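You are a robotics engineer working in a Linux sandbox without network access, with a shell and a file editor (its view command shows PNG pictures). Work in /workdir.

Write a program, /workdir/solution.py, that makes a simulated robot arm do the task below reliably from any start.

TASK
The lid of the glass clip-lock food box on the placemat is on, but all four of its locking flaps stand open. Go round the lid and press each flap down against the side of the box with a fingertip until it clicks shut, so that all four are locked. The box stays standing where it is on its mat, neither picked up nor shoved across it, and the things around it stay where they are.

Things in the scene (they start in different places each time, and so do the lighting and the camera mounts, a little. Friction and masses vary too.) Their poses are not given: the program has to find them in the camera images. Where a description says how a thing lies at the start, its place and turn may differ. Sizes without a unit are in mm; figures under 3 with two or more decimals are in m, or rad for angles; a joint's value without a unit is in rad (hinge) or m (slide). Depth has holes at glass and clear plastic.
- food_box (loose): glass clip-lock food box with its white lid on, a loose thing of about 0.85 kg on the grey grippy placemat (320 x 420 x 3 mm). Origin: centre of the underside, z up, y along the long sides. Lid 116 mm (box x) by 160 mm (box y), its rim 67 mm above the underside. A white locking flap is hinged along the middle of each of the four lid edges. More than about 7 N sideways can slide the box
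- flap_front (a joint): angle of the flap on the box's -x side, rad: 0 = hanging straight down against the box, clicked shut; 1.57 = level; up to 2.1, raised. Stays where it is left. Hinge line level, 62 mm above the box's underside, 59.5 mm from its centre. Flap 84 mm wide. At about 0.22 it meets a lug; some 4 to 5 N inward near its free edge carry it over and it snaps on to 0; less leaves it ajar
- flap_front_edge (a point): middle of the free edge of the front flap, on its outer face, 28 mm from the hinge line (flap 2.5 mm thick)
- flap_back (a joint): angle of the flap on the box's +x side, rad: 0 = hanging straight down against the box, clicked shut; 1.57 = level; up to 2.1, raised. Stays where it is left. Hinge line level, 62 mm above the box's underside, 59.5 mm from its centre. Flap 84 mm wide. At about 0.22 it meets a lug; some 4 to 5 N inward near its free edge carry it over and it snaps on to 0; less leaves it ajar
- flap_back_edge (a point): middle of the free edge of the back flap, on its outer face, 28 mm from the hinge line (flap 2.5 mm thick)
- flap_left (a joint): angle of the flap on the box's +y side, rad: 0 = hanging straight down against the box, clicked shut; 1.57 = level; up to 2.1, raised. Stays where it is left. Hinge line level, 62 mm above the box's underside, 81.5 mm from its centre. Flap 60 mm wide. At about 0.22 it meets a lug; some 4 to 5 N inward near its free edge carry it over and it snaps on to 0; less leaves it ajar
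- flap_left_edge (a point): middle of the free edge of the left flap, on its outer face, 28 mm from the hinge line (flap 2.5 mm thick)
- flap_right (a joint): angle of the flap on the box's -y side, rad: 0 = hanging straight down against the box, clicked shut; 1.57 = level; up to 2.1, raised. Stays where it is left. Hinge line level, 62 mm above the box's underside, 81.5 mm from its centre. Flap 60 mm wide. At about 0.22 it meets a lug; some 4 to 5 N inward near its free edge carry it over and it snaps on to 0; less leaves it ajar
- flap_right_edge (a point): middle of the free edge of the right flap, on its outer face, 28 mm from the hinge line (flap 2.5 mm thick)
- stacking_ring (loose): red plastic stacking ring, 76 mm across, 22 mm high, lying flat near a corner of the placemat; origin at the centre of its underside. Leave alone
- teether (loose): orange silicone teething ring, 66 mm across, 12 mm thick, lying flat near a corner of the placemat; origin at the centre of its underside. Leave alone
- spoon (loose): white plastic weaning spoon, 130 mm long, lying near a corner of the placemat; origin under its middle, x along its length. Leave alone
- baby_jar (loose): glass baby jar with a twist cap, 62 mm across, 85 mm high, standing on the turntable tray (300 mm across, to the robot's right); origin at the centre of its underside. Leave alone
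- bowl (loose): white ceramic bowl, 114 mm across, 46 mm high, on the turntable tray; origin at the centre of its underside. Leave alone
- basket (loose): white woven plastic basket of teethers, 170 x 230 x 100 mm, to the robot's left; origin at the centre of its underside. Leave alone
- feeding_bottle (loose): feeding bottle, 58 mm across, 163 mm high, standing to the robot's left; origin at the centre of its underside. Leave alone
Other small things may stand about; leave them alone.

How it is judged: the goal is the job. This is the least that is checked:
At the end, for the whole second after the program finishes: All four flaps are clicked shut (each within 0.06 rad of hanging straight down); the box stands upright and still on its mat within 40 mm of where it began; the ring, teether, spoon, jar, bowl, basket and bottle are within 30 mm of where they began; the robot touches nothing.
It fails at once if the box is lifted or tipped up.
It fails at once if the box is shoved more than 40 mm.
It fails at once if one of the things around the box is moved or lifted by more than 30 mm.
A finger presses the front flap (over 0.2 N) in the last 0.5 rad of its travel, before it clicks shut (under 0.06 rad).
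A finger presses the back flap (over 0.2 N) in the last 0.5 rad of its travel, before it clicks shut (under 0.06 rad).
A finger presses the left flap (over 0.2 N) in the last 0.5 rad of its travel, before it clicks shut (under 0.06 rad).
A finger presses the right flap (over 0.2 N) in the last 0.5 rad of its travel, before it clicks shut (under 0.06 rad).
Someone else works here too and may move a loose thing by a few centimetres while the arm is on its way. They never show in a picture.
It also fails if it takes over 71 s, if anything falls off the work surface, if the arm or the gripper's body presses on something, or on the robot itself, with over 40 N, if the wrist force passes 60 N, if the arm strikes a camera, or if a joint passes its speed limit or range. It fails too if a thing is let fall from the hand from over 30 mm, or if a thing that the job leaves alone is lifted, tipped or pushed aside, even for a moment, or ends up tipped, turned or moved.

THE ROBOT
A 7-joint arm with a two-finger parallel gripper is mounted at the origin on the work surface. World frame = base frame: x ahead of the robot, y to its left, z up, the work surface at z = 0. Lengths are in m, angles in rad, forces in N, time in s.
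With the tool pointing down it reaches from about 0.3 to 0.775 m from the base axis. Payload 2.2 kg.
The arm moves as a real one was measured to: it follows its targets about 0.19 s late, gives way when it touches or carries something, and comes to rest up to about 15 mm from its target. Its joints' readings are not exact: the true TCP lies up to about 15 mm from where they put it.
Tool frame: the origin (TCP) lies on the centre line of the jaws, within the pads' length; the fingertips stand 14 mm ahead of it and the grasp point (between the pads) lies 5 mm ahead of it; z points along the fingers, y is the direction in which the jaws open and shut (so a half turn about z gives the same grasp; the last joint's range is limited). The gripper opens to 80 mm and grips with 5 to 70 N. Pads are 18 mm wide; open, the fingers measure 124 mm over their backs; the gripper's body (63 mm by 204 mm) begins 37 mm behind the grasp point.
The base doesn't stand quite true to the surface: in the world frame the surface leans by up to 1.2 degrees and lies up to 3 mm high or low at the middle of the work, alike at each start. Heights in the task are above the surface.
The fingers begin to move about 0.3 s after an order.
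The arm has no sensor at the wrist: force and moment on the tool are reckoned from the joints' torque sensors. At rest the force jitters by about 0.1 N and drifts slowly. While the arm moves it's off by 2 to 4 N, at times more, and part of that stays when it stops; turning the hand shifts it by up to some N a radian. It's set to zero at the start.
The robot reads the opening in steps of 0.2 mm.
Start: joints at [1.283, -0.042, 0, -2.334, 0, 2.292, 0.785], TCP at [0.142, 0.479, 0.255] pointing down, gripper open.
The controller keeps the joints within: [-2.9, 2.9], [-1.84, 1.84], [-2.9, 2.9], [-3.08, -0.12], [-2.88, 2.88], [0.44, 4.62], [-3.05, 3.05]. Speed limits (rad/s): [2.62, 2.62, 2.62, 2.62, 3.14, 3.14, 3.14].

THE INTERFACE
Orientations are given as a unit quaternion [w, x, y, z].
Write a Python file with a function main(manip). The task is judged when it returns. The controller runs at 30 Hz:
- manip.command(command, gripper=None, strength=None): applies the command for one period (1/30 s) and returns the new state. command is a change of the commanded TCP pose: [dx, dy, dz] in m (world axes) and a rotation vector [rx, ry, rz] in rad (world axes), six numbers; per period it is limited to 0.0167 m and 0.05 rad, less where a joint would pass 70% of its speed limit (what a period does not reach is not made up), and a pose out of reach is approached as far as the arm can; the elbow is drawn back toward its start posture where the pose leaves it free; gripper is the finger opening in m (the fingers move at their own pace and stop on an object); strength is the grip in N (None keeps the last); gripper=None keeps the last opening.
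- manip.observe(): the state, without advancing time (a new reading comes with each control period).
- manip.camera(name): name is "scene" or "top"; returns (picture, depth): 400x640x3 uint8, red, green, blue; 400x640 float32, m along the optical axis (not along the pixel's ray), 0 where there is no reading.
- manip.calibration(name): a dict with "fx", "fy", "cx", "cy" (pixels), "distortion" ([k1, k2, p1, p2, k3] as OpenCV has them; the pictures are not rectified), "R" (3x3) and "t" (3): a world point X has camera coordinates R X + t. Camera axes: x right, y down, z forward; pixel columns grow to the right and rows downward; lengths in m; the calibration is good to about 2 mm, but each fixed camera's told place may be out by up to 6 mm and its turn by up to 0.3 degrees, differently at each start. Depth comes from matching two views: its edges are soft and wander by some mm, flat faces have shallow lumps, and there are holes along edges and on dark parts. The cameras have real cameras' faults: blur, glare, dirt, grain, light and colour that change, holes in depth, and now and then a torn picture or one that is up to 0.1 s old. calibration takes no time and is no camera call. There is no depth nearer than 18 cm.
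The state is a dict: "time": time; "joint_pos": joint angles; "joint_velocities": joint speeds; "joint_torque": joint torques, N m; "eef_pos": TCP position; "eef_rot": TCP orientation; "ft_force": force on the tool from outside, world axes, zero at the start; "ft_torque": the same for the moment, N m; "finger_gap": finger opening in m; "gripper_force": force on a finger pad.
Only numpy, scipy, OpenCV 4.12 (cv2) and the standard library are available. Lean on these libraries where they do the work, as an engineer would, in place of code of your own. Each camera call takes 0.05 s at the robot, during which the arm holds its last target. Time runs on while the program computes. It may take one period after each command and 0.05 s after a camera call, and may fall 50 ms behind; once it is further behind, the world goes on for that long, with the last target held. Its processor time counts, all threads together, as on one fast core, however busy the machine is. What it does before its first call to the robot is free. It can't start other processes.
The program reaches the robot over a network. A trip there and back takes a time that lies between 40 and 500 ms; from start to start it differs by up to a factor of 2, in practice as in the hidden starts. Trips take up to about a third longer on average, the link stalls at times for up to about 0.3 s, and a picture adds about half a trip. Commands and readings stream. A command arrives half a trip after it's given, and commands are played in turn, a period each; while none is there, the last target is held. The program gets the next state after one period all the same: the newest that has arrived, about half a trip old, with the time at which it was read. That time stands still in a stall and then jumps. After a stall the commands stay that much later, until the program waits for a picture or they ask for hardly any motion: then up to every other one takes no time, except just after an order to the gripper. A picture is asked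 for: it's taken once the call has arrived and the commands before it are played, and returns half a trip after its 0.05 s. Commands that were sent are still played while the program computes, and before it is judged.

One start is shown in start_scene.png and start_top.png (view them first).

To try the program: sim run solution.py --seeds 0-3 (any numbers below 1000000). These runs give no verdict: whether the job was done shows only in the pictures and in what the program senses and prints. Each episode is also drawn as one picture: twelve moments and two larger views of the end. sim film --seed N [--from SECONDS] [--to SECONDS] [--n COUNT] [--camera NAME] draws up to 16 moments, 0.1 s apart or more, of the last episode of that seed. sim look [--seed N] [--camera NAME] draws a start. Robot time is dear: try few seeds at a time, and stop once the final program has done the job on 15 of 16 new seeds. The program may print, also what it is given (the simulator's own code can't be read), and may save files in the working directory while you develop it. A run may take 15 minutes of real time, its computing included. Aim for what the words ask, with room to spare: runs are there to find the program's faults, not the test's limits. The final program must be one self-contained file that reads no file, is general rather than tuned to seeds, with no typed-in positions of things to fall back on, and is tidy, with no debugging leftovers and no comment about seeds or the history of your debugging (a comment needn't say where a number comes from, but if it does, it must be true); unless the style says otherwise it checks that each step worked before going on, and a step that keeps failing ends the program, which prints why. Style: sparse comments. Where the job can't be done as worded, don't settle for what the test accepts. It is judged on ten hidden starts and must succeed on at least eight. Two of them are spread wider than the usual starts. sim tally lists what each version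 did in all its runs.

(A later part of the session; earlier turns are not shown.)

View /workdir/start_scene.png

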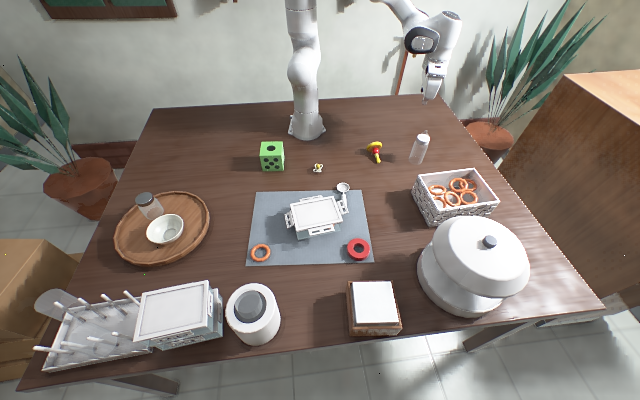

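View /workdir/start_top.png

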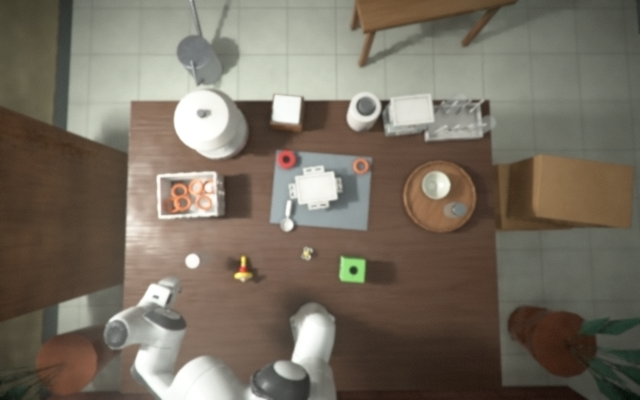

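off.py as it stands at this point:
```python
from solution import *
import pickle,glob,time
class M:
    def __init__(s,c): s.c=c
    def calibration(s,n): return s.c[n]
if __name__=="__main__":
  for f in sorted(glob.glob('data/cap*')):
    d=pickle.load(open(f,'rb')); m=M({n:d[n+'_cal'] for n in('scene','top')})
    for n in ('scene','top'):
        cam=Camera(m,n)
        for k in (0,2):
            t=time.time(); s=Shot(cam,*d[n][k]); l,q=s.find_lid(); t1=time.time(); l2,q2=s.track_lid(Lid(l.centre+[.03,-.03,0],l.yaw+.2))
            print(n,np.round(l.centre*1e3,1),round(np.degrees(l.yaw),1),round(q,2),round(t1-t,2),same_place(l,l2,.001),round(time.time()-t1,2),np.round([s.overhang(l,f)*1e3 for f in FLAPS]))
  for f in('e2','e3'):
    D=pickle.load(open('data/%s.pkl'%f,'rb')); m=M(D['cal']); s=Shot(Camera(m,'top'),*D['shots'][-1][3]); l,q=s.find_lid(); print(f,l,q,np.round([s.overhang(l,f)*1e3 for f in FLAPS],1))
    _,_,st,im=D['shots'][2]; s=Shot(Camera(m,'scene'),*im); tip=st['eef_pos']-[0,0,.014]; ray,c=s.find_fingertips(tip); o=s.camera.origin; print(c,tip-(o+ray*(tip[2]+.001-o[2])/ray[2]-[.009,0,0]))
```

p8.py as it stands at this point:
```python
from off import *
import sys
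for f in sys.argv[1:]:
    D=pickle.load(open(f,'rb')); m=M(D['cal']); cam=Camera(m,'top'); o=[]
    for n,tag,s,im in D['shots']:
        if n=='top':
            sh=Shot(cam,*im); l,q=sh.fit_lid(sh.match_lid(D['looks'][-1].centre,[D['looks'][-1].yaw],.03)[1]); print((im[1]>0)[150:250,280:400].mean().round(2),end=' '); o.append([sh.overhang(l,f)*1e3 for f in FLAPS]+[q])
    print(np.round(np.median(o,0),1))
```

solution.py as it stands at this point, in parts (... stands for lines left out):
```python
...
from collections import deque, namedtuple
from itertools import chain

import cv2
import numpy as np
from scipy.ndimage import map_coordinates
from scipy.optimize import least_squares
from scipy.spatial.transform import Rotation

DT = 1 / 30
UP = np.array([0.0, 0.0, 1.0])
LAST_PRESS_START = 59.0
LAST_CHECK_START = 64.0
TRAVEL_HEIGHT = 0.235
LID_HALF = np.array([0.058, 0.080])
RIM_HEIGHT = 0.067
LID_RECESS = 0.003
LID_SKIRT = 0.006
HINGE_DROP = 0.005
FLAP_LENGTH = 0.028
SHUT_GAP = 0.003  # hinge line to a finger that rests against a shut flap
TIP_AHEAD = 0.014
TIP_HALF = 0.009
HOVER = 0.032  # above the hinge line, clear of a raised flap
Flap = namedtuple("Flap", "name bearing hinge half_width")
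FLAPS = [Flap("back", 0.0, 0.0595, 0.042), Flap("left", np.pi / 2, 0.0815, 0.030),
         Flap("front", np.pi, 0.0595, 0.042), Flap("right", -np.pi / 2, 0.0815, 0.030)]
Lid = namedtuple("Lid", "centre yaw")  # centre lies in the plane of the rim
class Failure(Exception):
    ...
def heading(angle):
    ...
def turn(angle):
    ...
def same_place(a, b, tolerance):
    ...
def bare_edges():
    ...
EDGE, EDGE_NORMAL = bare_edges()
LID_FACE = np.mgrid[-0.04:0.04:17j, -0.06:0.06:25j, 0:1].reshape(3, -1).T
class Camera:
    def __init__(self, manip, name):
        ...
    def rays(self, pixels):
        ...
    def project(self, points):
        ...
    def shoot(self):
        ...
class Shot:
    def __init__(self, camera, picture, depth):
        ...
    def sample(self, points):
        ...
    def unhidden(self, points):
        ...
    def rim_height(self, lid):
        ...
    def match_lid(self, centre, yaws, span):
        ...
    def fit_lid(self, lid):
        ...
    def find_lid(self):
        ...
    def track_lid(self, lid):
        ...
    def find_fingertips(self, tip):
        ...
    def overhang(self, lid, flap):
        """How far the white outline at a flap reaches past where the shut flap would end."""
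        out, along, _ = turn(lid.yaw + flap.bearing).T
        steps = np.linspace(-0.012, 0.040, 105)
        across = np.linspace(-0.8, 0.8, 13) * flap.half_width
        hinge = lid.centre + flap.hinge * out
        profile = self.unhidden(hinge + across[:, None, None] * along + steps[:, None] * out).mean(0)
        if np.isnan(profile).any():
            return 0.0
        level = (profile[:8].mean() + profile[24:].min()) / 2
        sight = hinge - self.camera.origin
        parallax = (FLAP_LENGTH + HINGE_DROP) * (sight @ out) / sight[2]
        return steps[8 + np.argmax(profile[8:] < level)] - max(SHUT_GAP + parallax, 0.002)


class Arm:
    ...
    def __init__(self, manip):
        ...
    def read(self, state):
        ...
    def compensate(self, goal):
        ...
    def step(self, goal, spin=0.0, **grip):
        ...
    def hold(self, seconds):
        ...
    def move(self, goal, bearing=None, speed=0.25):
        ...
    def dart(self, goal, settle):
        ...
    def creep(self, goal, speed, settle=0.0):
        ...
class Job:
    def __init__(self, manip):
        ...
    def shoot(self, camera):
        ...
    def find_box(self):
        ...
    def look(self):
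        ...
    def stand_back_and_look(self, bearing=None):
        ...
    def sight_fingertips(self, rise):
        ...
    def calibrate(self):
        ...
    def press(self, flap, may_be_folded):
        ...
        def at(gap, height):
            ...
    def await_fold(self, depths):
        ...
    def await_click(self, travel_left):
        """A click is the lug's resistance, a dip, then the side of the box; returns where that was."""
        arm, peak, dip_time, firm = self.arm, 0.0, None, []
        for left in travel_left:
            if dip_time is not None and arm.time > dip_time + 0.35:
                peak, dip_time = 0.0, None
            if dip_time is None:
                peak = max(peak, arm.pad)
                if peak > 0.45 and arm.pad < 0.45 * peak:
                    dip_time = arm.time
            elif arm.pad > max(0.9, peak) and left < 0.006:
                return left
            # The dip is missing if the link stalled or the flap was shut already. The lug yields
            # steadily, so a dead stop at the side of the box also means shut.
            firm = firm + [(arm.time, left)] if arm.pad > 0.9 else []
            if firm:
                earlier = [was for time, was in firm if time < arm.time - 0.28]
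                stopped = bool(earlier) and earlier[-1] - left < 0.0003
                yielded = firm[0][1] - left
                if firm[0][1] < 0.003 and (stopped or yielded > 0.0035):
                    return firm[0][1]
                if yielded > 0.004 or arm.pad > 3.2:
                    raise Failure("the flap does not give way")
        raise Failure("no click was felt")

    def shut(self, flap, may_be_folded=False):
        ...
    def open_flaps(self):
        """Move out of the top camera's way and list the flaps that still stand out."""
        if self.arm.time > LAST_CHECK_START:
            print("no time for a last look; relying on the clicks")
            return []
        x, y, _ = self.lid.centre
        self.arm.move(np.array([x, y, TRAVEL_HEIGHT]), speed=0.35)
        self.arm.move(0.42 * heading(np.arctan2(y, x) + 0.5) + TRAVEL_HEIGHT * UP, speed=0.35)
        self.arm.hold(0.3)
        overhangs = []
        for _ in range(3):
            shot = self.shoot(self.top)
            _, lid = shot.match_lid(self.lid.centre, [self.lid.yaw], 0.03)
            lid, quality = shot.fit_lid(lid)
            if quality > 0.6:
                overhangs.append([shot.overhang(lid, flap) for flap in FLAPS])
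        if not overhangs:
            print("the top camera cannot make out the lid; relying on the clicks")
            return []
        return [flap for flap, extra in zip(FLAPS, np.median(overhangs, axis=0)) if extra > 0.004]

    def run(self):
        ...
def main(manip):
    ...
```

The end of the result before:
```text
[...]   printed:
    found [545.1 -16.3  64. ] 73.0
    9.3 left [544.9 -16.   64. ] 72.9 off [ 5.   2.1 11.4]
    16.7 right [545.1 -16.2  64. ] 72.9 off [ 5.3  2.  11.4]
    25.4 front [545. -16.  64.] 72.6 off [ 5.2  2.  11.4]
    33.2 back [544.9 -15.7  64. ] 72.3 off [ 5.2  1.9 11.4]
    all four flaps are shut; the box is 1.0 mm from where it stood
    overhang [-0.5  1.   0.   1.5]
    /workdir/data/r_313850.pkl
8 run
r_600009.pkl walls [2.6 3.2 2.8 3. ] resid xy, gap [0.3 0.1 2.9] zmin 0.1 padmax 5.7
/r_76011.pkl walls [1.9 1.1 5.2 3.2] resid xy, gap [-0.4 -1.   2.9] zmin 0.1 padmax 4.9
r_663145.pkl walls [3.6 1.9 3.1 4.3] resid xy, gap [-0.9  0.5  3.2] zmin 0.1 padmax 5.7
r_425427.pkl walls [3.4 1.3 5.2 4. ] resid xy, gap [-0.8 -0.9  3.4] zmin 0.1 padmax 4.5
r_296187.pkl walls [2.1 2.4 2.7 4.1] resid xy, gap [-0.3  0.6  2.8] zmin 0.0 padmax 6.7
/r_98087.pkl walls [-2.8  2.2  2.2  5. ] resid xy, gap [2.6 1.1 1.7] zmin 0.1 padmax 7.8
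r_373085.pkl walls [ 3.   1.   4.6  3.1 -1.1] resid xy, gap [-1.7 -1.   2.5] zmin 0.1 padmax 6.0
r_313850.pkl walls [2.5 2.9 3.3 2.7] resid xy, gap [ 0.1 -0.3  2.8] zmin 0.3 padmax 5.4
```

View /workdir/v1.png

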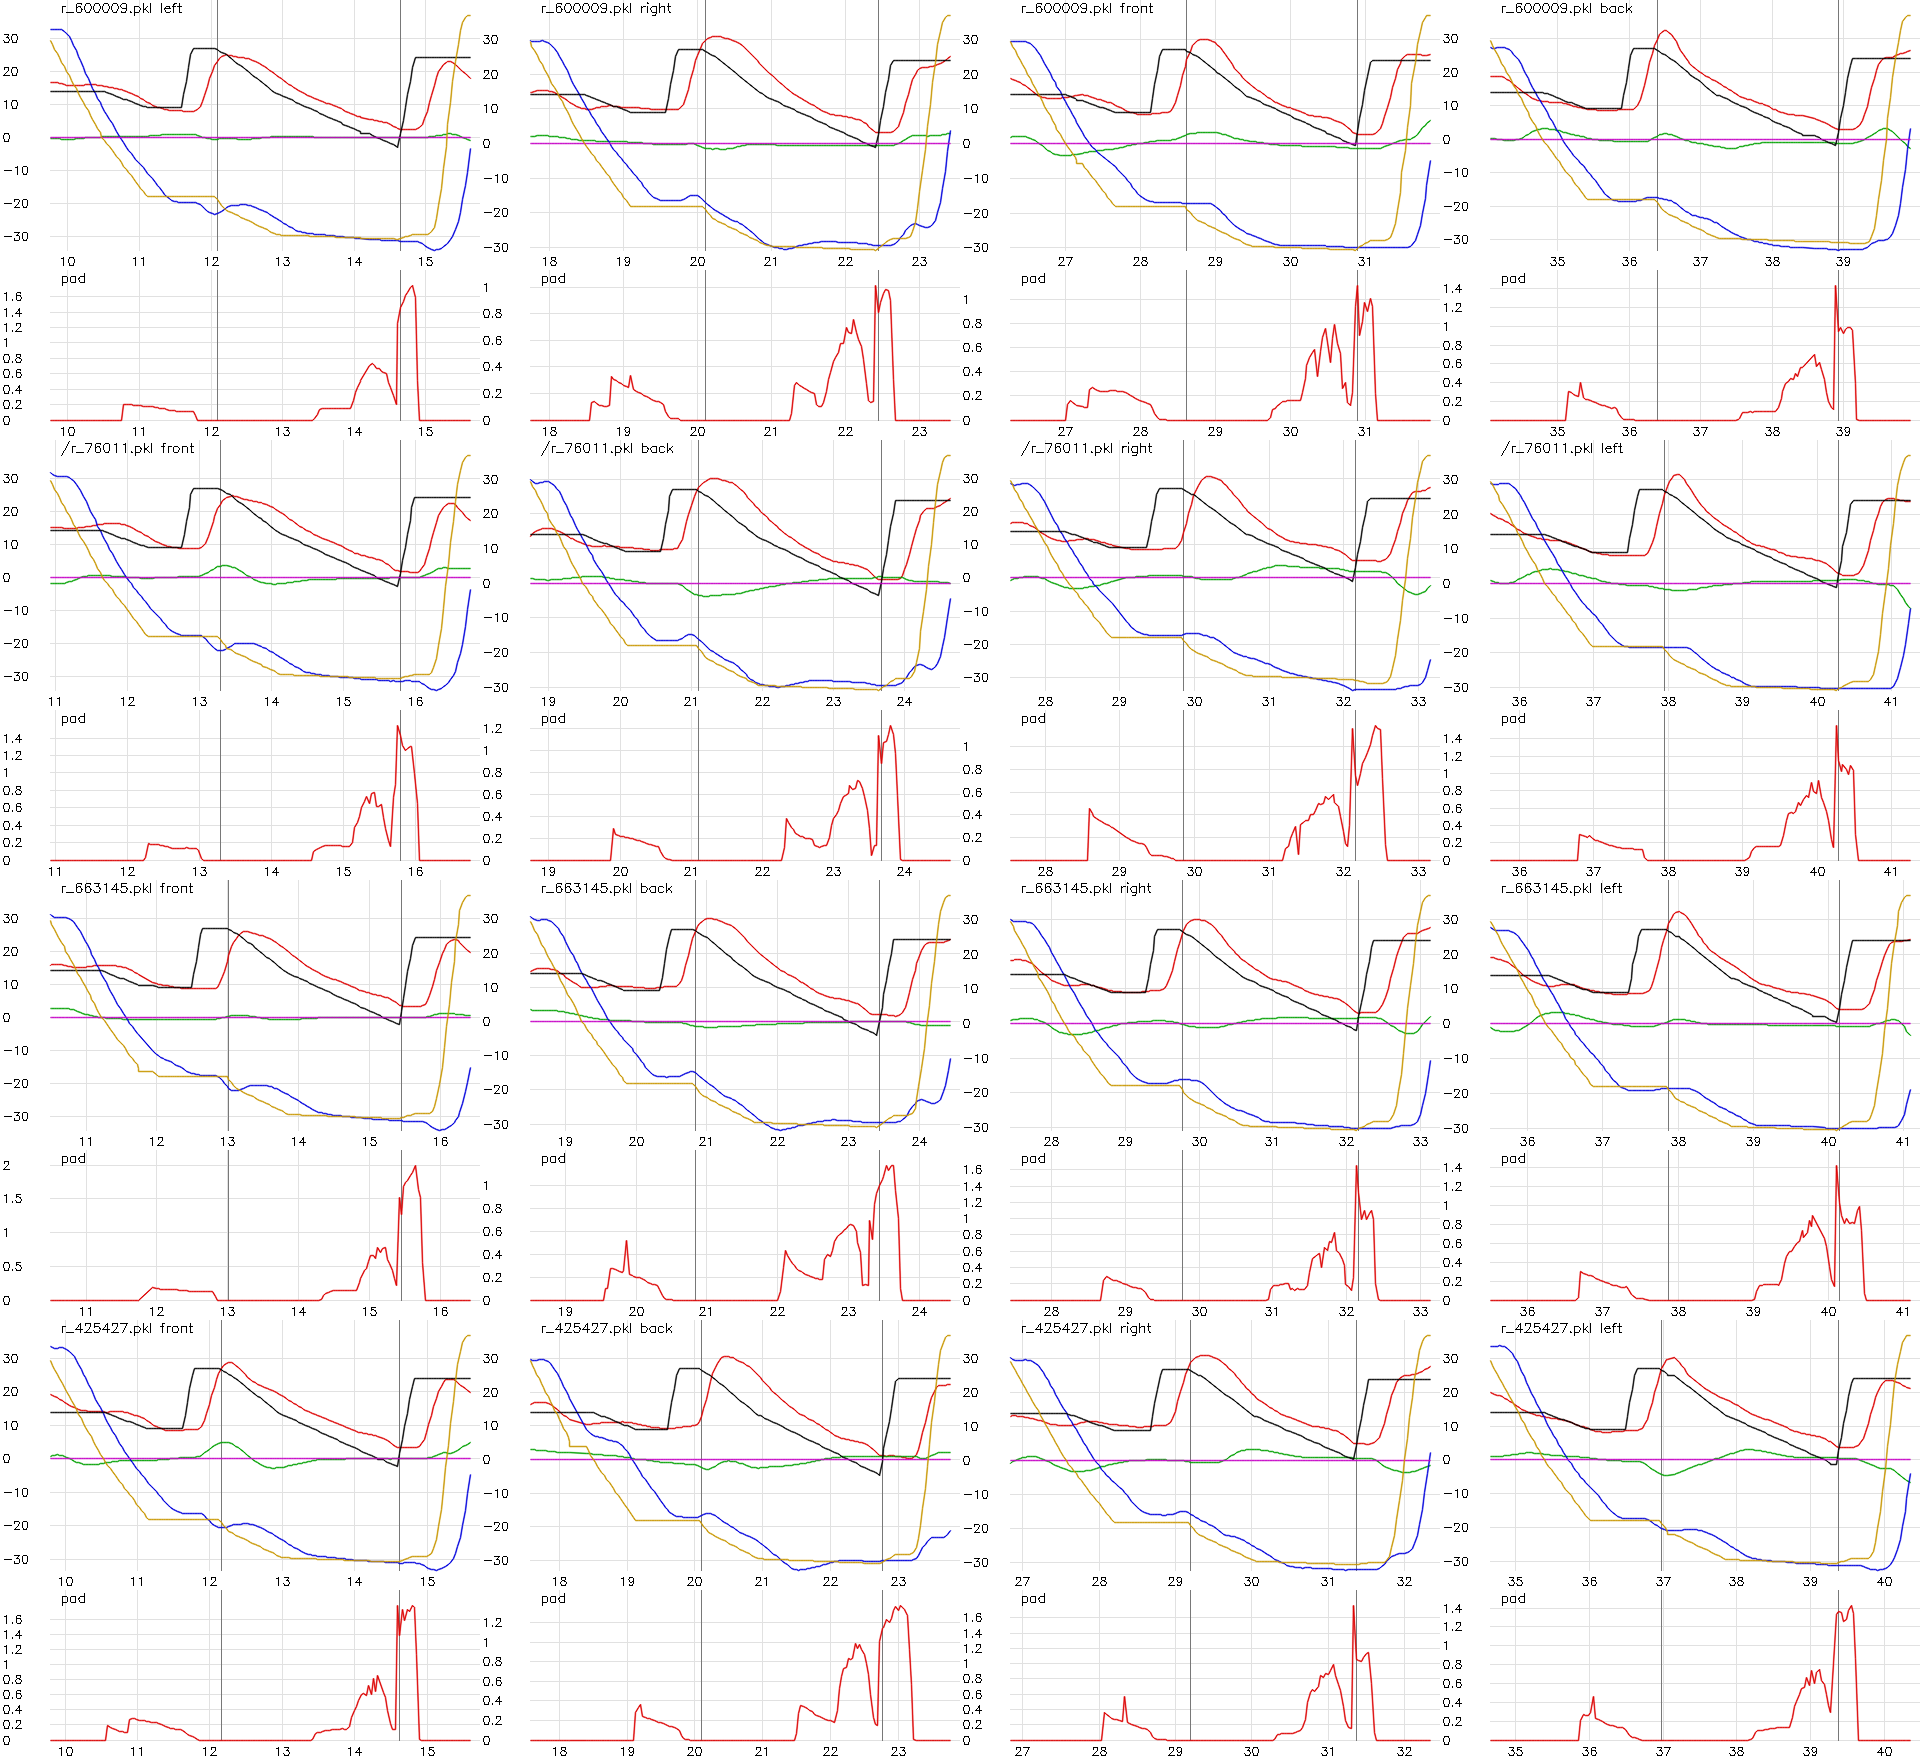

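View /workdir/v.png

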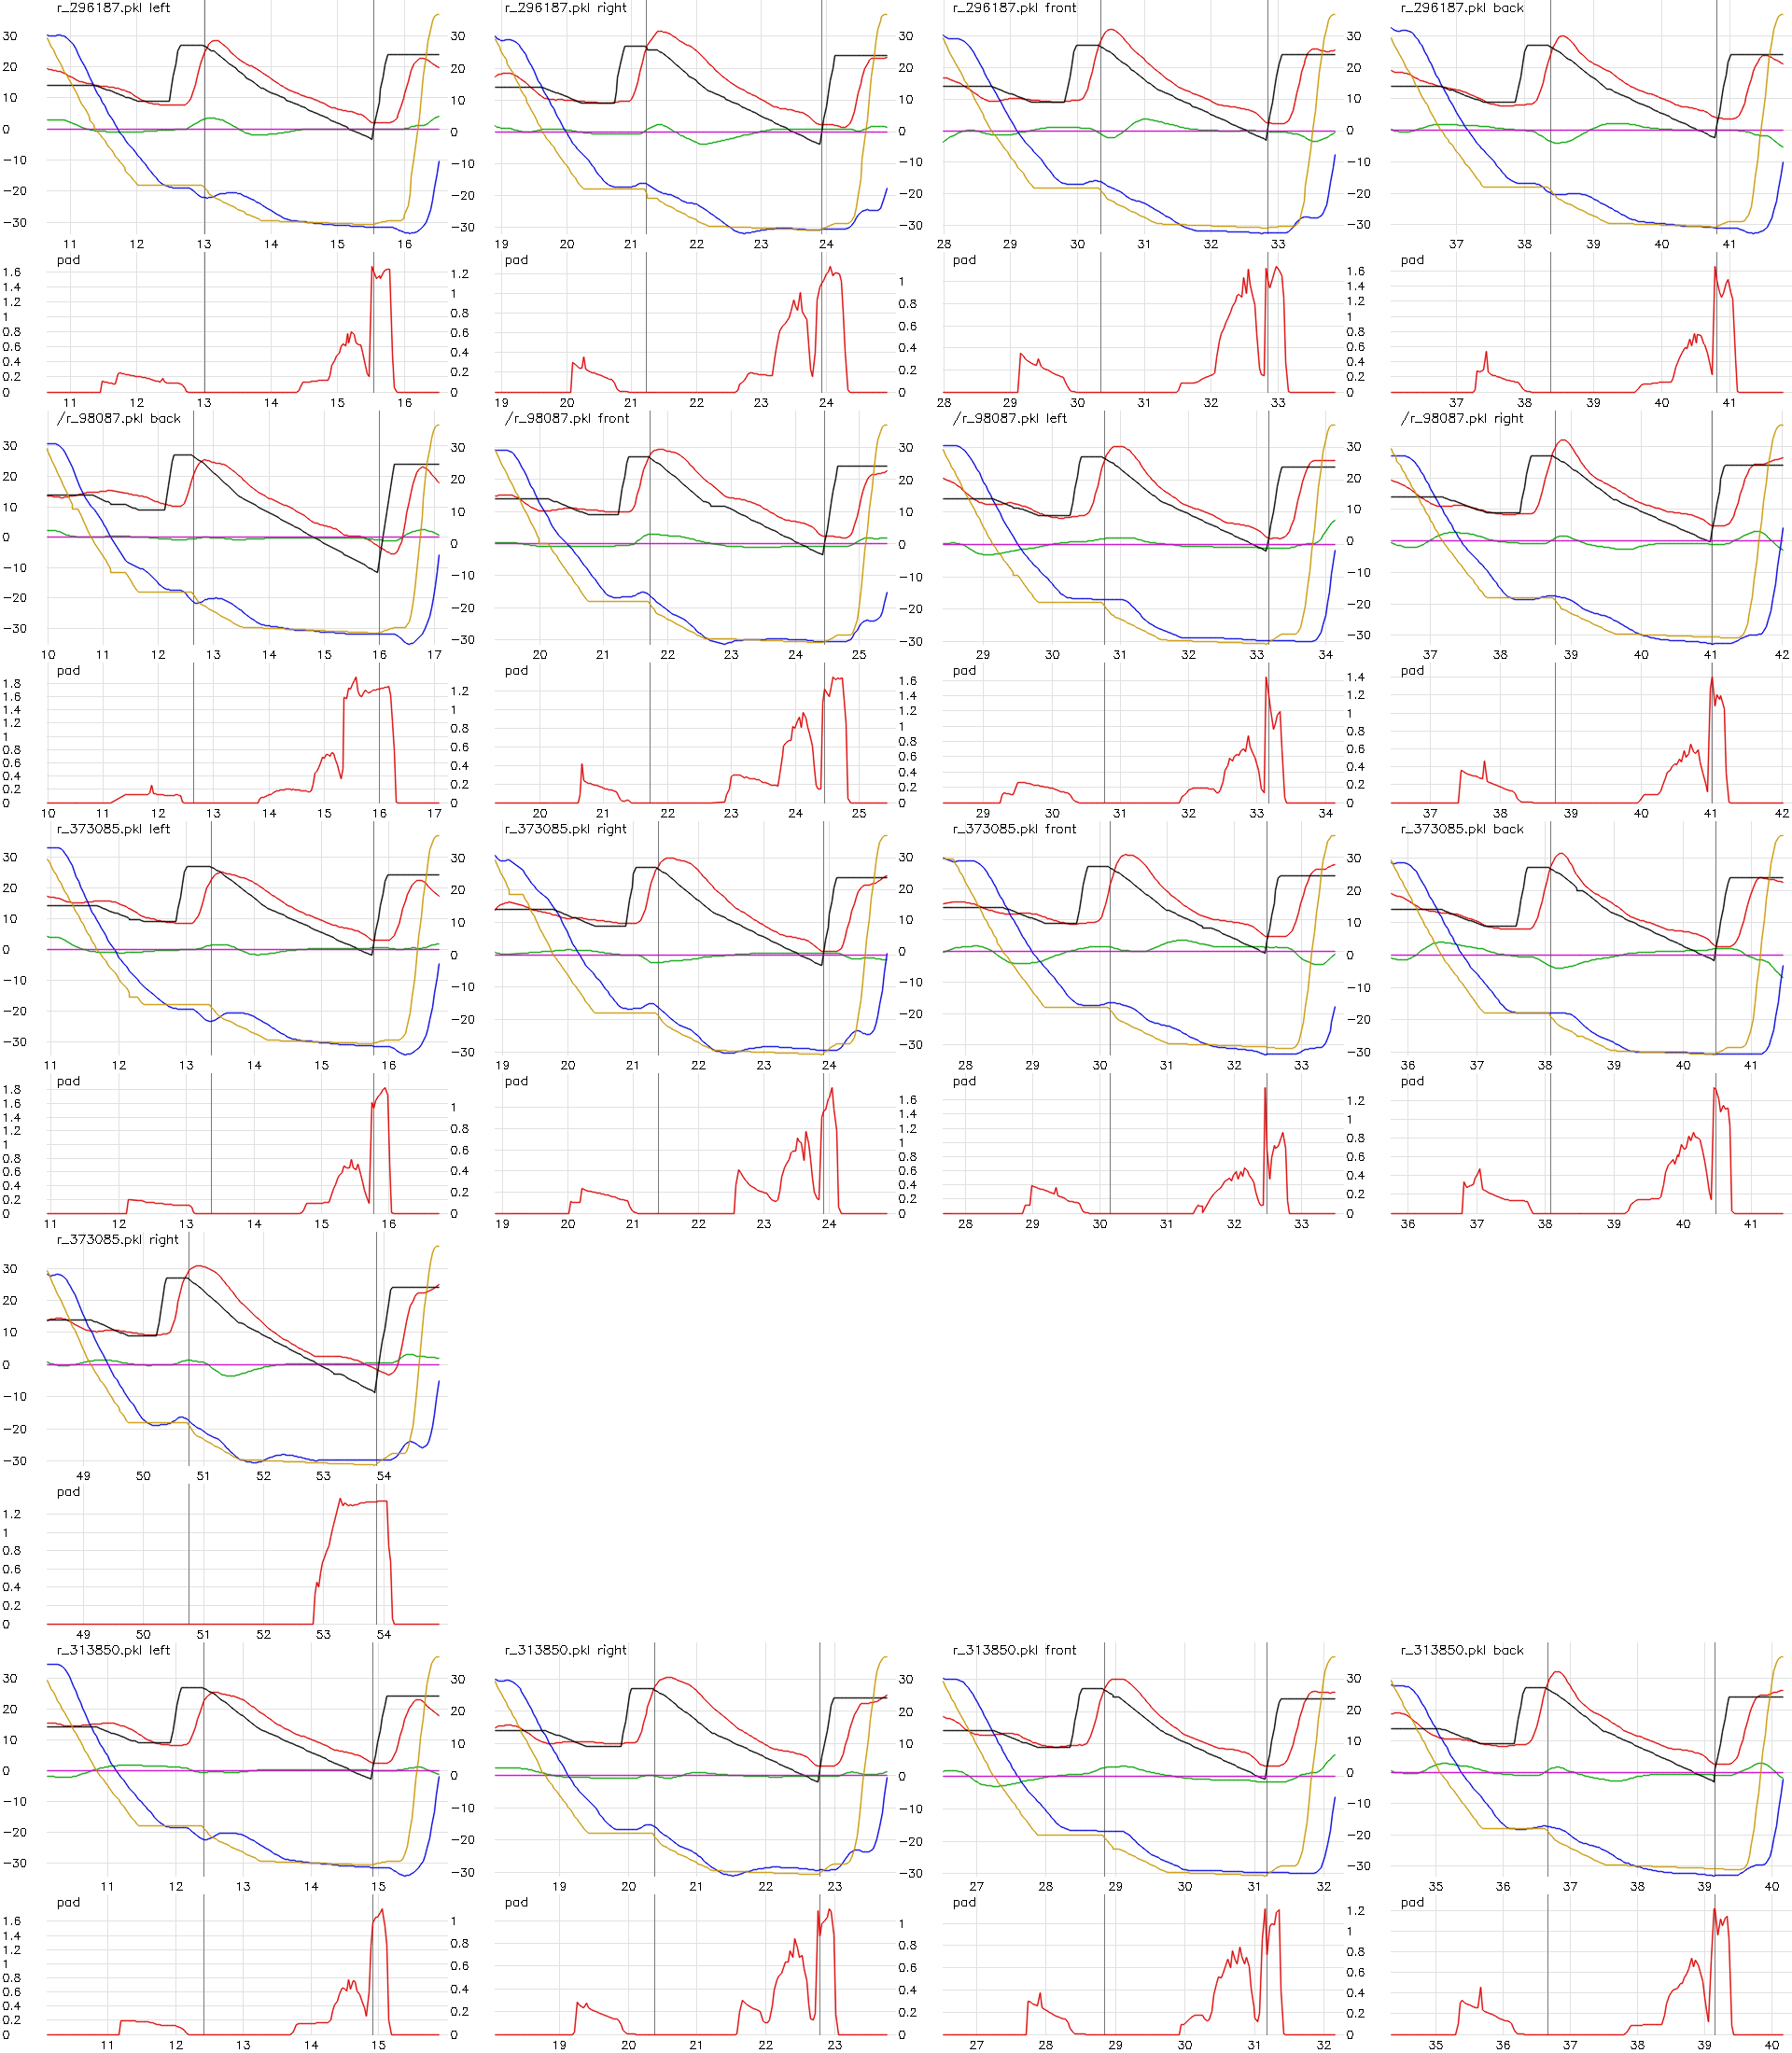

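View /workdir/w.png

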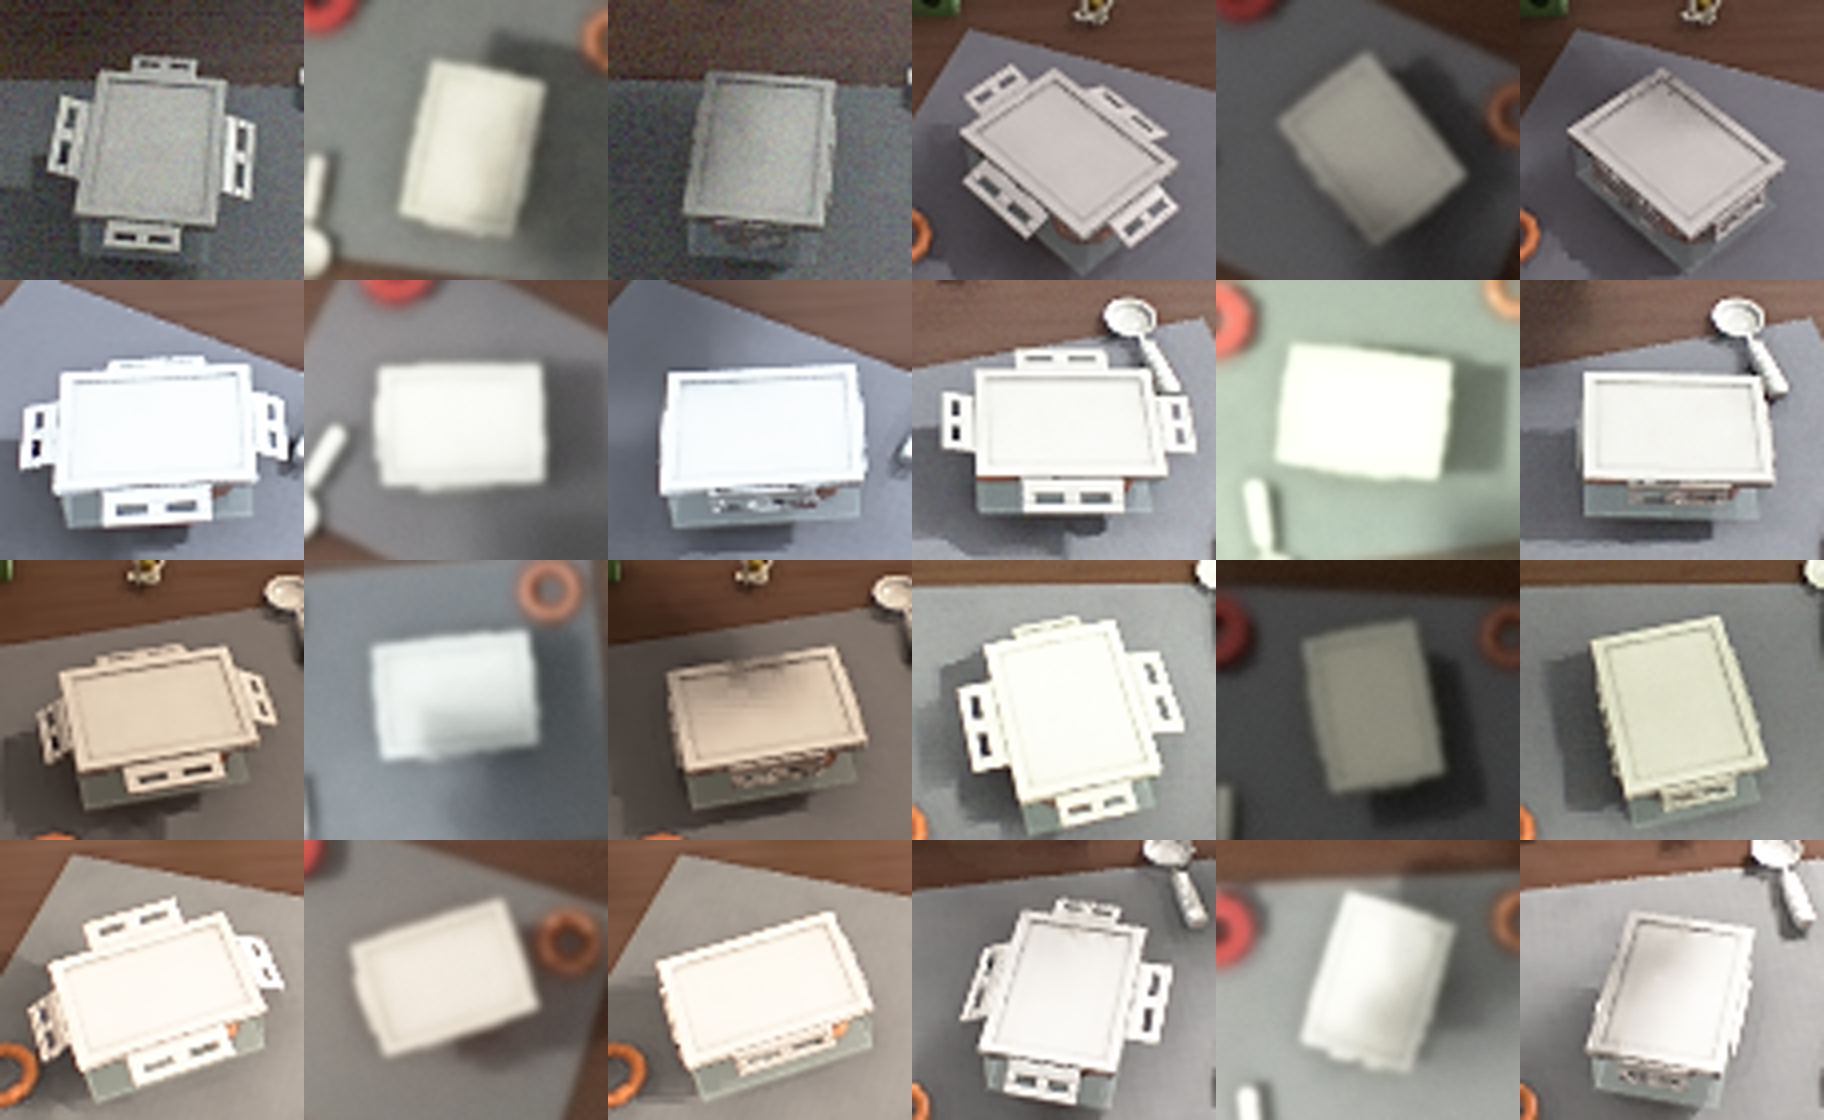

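```bash
cd /workdir; python3 - <<'E'
s=open('solution.py').read()
def between(a,b,new):
    global s
    i=s.index(a); j=s.index(b,i); s=s[:i]+new+s[j:]
between("        arm, peak, dip_time","    def shut",'''        arm, peak, last, dip_time, firm = self.arm, 0.0, 0.0, None, []
        for left in travel_left:
            if dip_time is not None and arm.time > dip_time + 0.35:
                peak, dip_time = 0.0, None
            struck = peak > 0.45 and arm.pad > last + 0.7 and left < 0.003
            if struck or (dip_time is not None and arm.pad > max(0.9, peak) and left < 0.006):
                return left
            last = arm.pad
            if dip_time is None:
                peak = max(peak, arm.pad)
                if peak > 0.45 and arm.pad < 0.45 * peak:
                    dip_time = arm.time
            # The lug yields steadily, so a dead stop at the side of the box means shut already.
            firm = firm + [(arm.time, left)] if arm.pad > 0.35 else []
            if arm.pad > 0.9:
                earlier = [was for time, was in firm if time < arm.time - 0.22]
                if earlier and earlier[-1] - left < 0.0003 and left < 0.003:
                    return left
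                if firm[0][1] - left > 0.006 or arm.pad > 3.2:
                    raise Failure("the flap does not give way")
        raise Failure("no click was felt")

''')
open('solution.py','w').write(s)
E
cat > rp.py <<'E'
from off import *
import types
for f in sorted(glob.glob('data/r_*.pkl')):
    D=pickle.load(open(f,'rb')); L=D['log']; out=[]
    for i,(root,n,t,name) in enumerate(D['press']):
        K=L[L[:,1]==10*(i+1)+1]
        if not len(K): continue
        arm=types.SimpleNamespace(); j=types.SimpleNamespace(arm=arm)
        def g():
            for r in K:
                arm.time,arm.pad=r[0],r[14]; yield (r[5:8]-root)@n-.012
        try: l=Job.await_click(j,g()); out.append("%.2f/%.1f"%(arm.time-K[-1,0],l*1e3))
        except Failure as e: out.append(str(e)[:8]+"%.2f"%(arm.time-K[-1,0]))
    print(f[-12:],out,np.round(np.reshape(D.get('ov',[0]*4),(-1,4)).max(1)*1e3,1))
D=pickle.load(open('data/r_373085.pkl','rb')); m=M(D['cal']); cam=Camera(m,'top'); ims=[]
for n,tag,s,im in D['shots']:
    if n=='top':
        u,v=cam.project(D['looks'][-1].centre).astype(int); ims.append(cv2.resize(cv2.normalize(im[0][v-35:v+35,u-30:u+30,::-1],None,0,255,cv2.NORM_MINMAX),None,fx=5,fy=5,interpolation=cv2.INTER_CUBIC))
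cv2.imwrite('x.png',np.hstack(ims))
E
python3 rp.py
```

View /workdir/x.png

```text
r_178909.pkl ['0.00/3.3', '0.00/-3.0', '0.00/0.7', '0.00/-0.6'] [0.5 0.  0.5]
r_214277.pkl ['0.00/-0.1', '0.00/-1.4', '0.00/1.7', '0.00/1.1'] [ 1.2 -1.3  0.2]
r_260244.pkl ['0.00/1.7', 'no click0.00', '0.00/-1.9', '0.00/-0.2', '0.00/-0.1'] [0.3 0.3 0.3]
r_296187.pkl ['0.00/-0.9', '0.00/-0.6', '0.00/-0.3', '0.00/1.1'] [0. 0. 0.]
/r_31187.pkl ['0.00/1.6', '0.00/0.2', '0.00/-1.6', '0.00/0.1'] [1.5 1.5 1. ]
r_313850.pkl ['0.00/-0.5', '0.00/-0.1', '0.00/0.3', '0.00/-0.3'] [2.  1.5 1.5]
r_363603.pkl ['no click0.00', 'no click0.00'] [0.]
r_373085.pkl ['0.00/0.0', '0.00/-2.0', '0.00/1.6', '0.00/0.1', '-0.73/-0.5'] [4.  4.  4.  1.5 1.5 1.5]
r_422826.pkl ['0.00/1.7', '0.00/-0.6', '0.00/0.6', '-1.01/0.6'] [-1. -1. -1.]
r_425427.pkl ['0.00/0.4', '0.00/-1.7', '0.00/2.2', '0.00/1.0'] [0.9 0.9 0.9]
r_526950.pkl ['0.00/2.4', '0.00/-1.5', '-0.14/2.2', '0.00/-0.2'] [0.4 0.4 0.4]
r_600009.pkl ['0.00/-0.4', '0.00/0.2', '0.00/-0.2', '0.00/0.0'] [-0.5 -0.5 -0.5]
r_663145.pkl ['0.00/0.6', '0.00/-1.1', '0.00/0.1', '0.00/1.3'] [0. 0. 0.]
r_687174.pkl ['0.00/1.4', '0.00/-3.2', '0.00/-0.8', '0.00/1.8'] [-1.  -1.  -1.5]
/r_76011.pkl ['0.00/-1.1', '0.00/-1.9', '0.00/2.2', '0.00/0.2'] [2.1 1.6 2.1]
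/r_98087.pkl ['-0.61/-2.3', '0.00/-0.8', '0.00/-0.8', '0.00/2.0'] [0.5 0.5 0.5]
```

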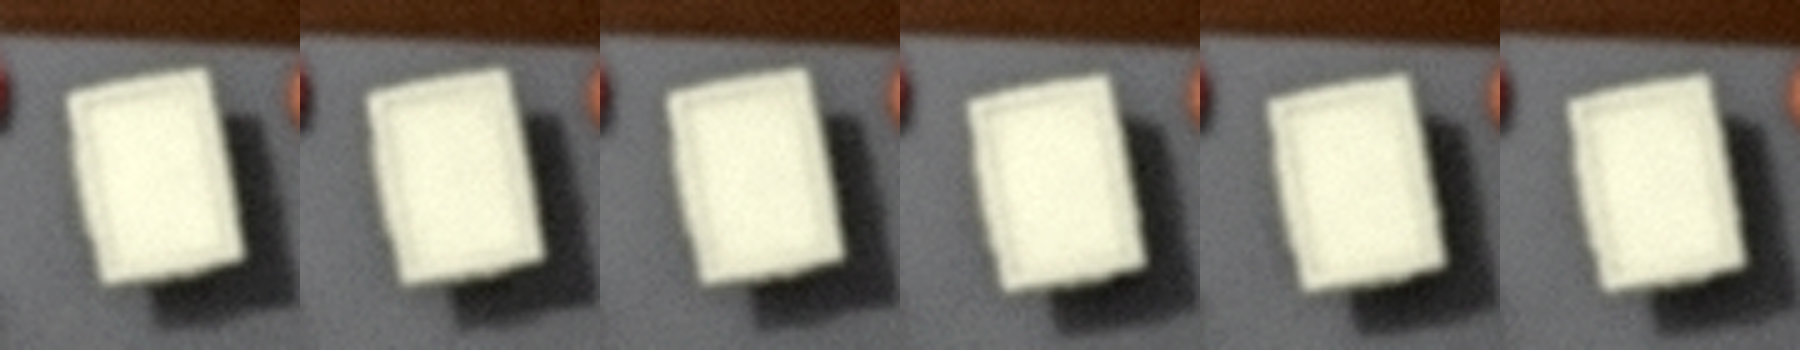

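```bash
cd /workdir; python3 - <<'E'
s=open('solution.py').read()
def rep(a,b):
    global s
    assert s.count(a)==1,a; s=s.replace(a,b)
rep("""        level = (profile[:8].mean() + profile[24:].min()) / 2
""","""        drop = profile[:-12] - profile[12:]
        edges, _ = find_peaks(drop, height=0.6 * drop.max(), distance=12)
        if len(edges) == 0:
            return 0.0
""")
rep("steps[8 + np.argmax(profile[8:] < level)]","steps[6 + edges[0]]")
rep("from scipy.spatial","from scipy.signal import find_peaks\nfrom scipy.spatial")
rep("""firm + [(arm.time, left)] if""","""firm + [(arm.time, left, arm.pad)] if""")
rep("for time, was in firm if","for time, was, _ in firm if")
rep("if firm[0][1] - left > 0.006 or arm.pad > 3.2:","if max(was for _, was, pad in firm if pad > 0.9) - left > 0.004 or arm.pad > 3.2:")
rep("extra > 0.004","extra > 0.0045")
open('solution.py','w').write(s)
E
python3 rp.py | cut -c1-100; python3 p8.py $(ls data/r_* | grep -v 363603); python3 off.py | grep -E "^(top|e)" | cut -c1-150
```

```text
r_178909.pkl ['0.00/3.3', '0.00/-3.0', '0.00/0.7', '0.00/-0.6'] [0.5 0.  0.5]
r_214277.pkl ['0.00/-0.1', '0.00/-1.4', '0.00/1.7', '0.00/1.1'] [ 1.2 -1.3  0.2]
r_260244.pkl ['0.00/1.7', 'the flap0.00', '0.00/-1.9', '0.00/-0.2', '0.00/-0.1'] [0.3 0.3 0.3]
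r_296187.pkl ['0.00/-0.9', '0.00/-0.6', '0.00/-0.3', '0.00/1.1'] [0. 0. 0.]
/r_31187.pkl ['0.00/1.6', '0.00/0.2', '0.00/-1.6', '0.00/0.1'] [1.5 1.5 1. ]
r_313850.pkl ['0.00/-0.5', '0.00/-0.1', '0.00/0.3', '0.00/-0.3'] [2.  1.5 1.5]
r_363603.pkl ['no click0.00', 'no click0.00'] [0.]
r_373085.pkl ['0.00/0.0', '0.00/-2.0', '0.00/1.6', '0.00/0.1', '-0.73/-0.5'] [4.  4.  4.  1.5 1.5 1.
r_422826.pkl ['0.00/1.7', '0.00/-0.6', '0.00/0.6', '-1.01/0.6'] [-1. -1. -1.]
r_425427.pkl ['0.00/0.4', '0.00/-1.7', '0.00/2.2', '0.00/1.0'] [0.9 0.9 0.9]
r_526950.pkl ['0.00/2.4', '0.00/-1.5', '-0.14/2.2', '0.00/-0.2'] [0.4 0.4 0.4]
r_600009.pkl ['0.00/-0.4', '0.00/0.2', '0.00/-0.2', '0.00/0.0'] [-0.5 -0.5 -0.5]
r_663145.pkl ['0.00/0.6', '0.00/-1.1', '0.00/0.1', '0.00/1.3'] [0. 0. 0.]
r_687174.pkl ['0.00/1.4', '0.00/-3.2', '0.00/-0.8', '0.00/1.8'] [-1.  -1.  -1.5]
/r_76011.pkl ['0.00/-1.1', '0.00/-1.9', '0.00/2.2', '0.00/0.2'] [2.1 1.6 2.1]
/r_98087.pkl ['-0.61/-2.3', '0.00/-0.8', '0.00/-0.8', '0.00/2.0'] [0.5 0.5 0.5]
0.99 0.98 0.98 [-0.9 -1.1 -0.5 -1.   1. ]
0.92 0.94 0.95 [0.  1.  0.7 1.  1. ]
0.97 0.97 0.97 [-0.2 -0.4  0.  -0.5  1. ]
0.97 0.98 0.97 [-0.6  0.  -1.  -1.5  1. ]
0.98 0.98 0.98 [-0.2 -0.8  0.5  1.5  1. ]
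0.98 0.97 0.98 [-0.5  1.   0.  -0.5  1. ]
0.96 0.96 0.96 0.96 0.95 0.95 [-0.9 -2.5 -0.5 -1.5  1. ]
0.98 0.98 0.98 [-1.2 -1.1 -1.  -0.5  1. ]
0.97 0.96 0.97 [-1.   0.9 -0.5  0.   1. ]
0.97 0.97 0.97 [ 0.   1.4 -0.5  0.   1. ]
0.98 0.98 0.98 [-1.  -0.6 -2.6 -1.5  1. ]
0.98 0.99 0.98 [-0.5  0.  -2.2 -0.5  1. ]
0.98 0.98 0.97 [-2.5 -3.3 -1.5 -1.   1. ]
0.97 0.97 0.97 [-0.5  1.6 -4.1 -0.5  1. ]
0.98 0.97 0.97 [-0.4 -1.2  0.   0.5  1. ]
top [577.9  68.3  72.9] 153.4 1.0 0.06 True 0.07 [ 8. 26.  8. 27.]
top [578.2  68.4  71.3] 153.4 1.0 0.06 True 0.06 [ 8. 26.  8. 27.]
top [ 588.2 -178.    70. ] 48.6 1.0 0.06 True 0.05 [10. 24. 29. 28.]
top [ 588.2 -177.9   70. ] 48.6 1.0 0.06 True 0.06 [10. 24. 29. 28.]
top [540.7  10.3  71.4] 37.0 1.0 0.11 True 0.08 [24. 29. 26. 25.]
top [540.8  10.3  71.5] 37.0 1.0 0.1 True 0.09 [24. 29. 26. 25.]
top [589.6  -4.8  65.9] 111.4 1.0 0.06 True 0.05 [ 8. 26.  8. 22.]
top [589.5  -4.8  66. ] 111.4 1.0 0.05 True 0.05 [ 8. 26.  8. 22.]
e2 Lid(centre=array([0.54129702, 0.00937448, 0.06999038]), yaw=np.float64(0.6749299642099248)) 0.9767441860465116 [ 3.5  5.5 -2.7  0.5]
e3 Lid(centre=array([0.54355989, 0.01343103, 0.07173894]), yaw=np.float64(0.6436054119674192)) 1.0 [-1.   2.  -2.9 -1. ]
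```

```bash
cd /workdir; sed -i 's/extra > 0.0045/extra > 0.004/' solution.py; md5sum solution.py; sim run solution.py --seeds 200-207 > f1.txt; grep -v "flap: shut" f1.txt
```

```text
0258252e79bfbc09a9ccc9072117fc8e  solution.py
seed 200: ran (21.24 s, 0.2 s of it while the program computed)
  peaks (forces smoothed over 0.04 s; joint_speed as a share of its limit): {'wrist_N': 10.07, 'joint_speed': 0.36}
  printed:
    left flap: the finger was blocked on its way down
    left flap: the finger was blocked on its way down
    left flap: the finger was blocked on its way down
    stopped: the left flap will not shut
seed 201: ran (45.93 s, 0.24 s of it while the program computed)
  peaks (forces smoothed over 0.04 s; joint_speed as a share of its limit): {'wrist_N': 12.81, 'joint_speed': 0.48}
  printed:
    all four flaps are shut; the box is 0.5 mm from where it stood
seed 202: ran (44.4 s, 0.07 s of it while the program computed)
  peaks (forces smoothed over 0.04 s; joint_speed as a share of its limit): {'wrist_N': 10.25, 'joint_speed': 0.44}
  printed:
    all four flaps are shut; the box is 1.6 mm from where it stood
seed 203: ran (46.13 s, 0.27 s of it while the program computed)
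  peaks (forces smoothed over 0.04 s; joint_speed as a share of its limit): {'wrist_N': 11.87, 'joint_speed': 0.41}
  printed:
    all four flaps are shut; the box is 0.3 mm from where it stood
seed 204: ran (45.25 s, 0.1 s of it while the program computed)
  peaks (forces smoothed over 0.04 s; joint_speed as a share of its limit): {'wrist_N': 10.62, 'joint_speed': 0.4}
  printed:
    all four flaps are shut; the box is 0.5 mm from where it stood
seed 205: ran (45.95 s, 0.07 s of it while the program computed)
  peaks (forces smoothed over 0.04 s; joint_speed as a share of its limit): {'wrist_N': 10.66, 'joint_speed': 0.51}
  printed:
    all four flaps are shut; the box is 1.0 mm from where it stood
seed 206: ran (45.53 s, 0.14 s of it while the program computed)
  peaks (forces smoothed over 0.04 s; joint_speed as a share of its limit): {'wrist_N': 10.19, 'joint_speed': 0.39}
  printed:
    all four flaps are shut; the box is 0.4 mm from where it stood
seed 207: ran (22.21 s, 0.15 s of it while the program computed)
  peaks (forces smoothed over 0.04 s; joint_speed as a share of its limit): {'wrist_N': 10.83, 'joint_speed': 0.42}
  printed:
    back flap: the finger was blocked on its way down
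    back flap: the finger was blocked on its way down
    back flap: the finger was blocked on its way down
    stopped: the back flap will not shut
seed 200 drawn, picture: /workdir/pics/film_37_200.png
seed 201 drawn, picture: /workdir/pics/film_37_201.png
seed 202 drawn, picture: /workdir/pics/film_37_202.png
seed 203 drawn, picture: /workdir/pics/film_37_203.png
seed 204 drawn, picture: /workdir/pics/film_37_204.png
seed 205 drawn, picture: /workdir/pics/film_37_205.png
seed 206 drawn, picture: /workdir/pics/film_37_206.png
seed 207 drawn, picture: /workdir/pics/film_37_207.png
8 run
```

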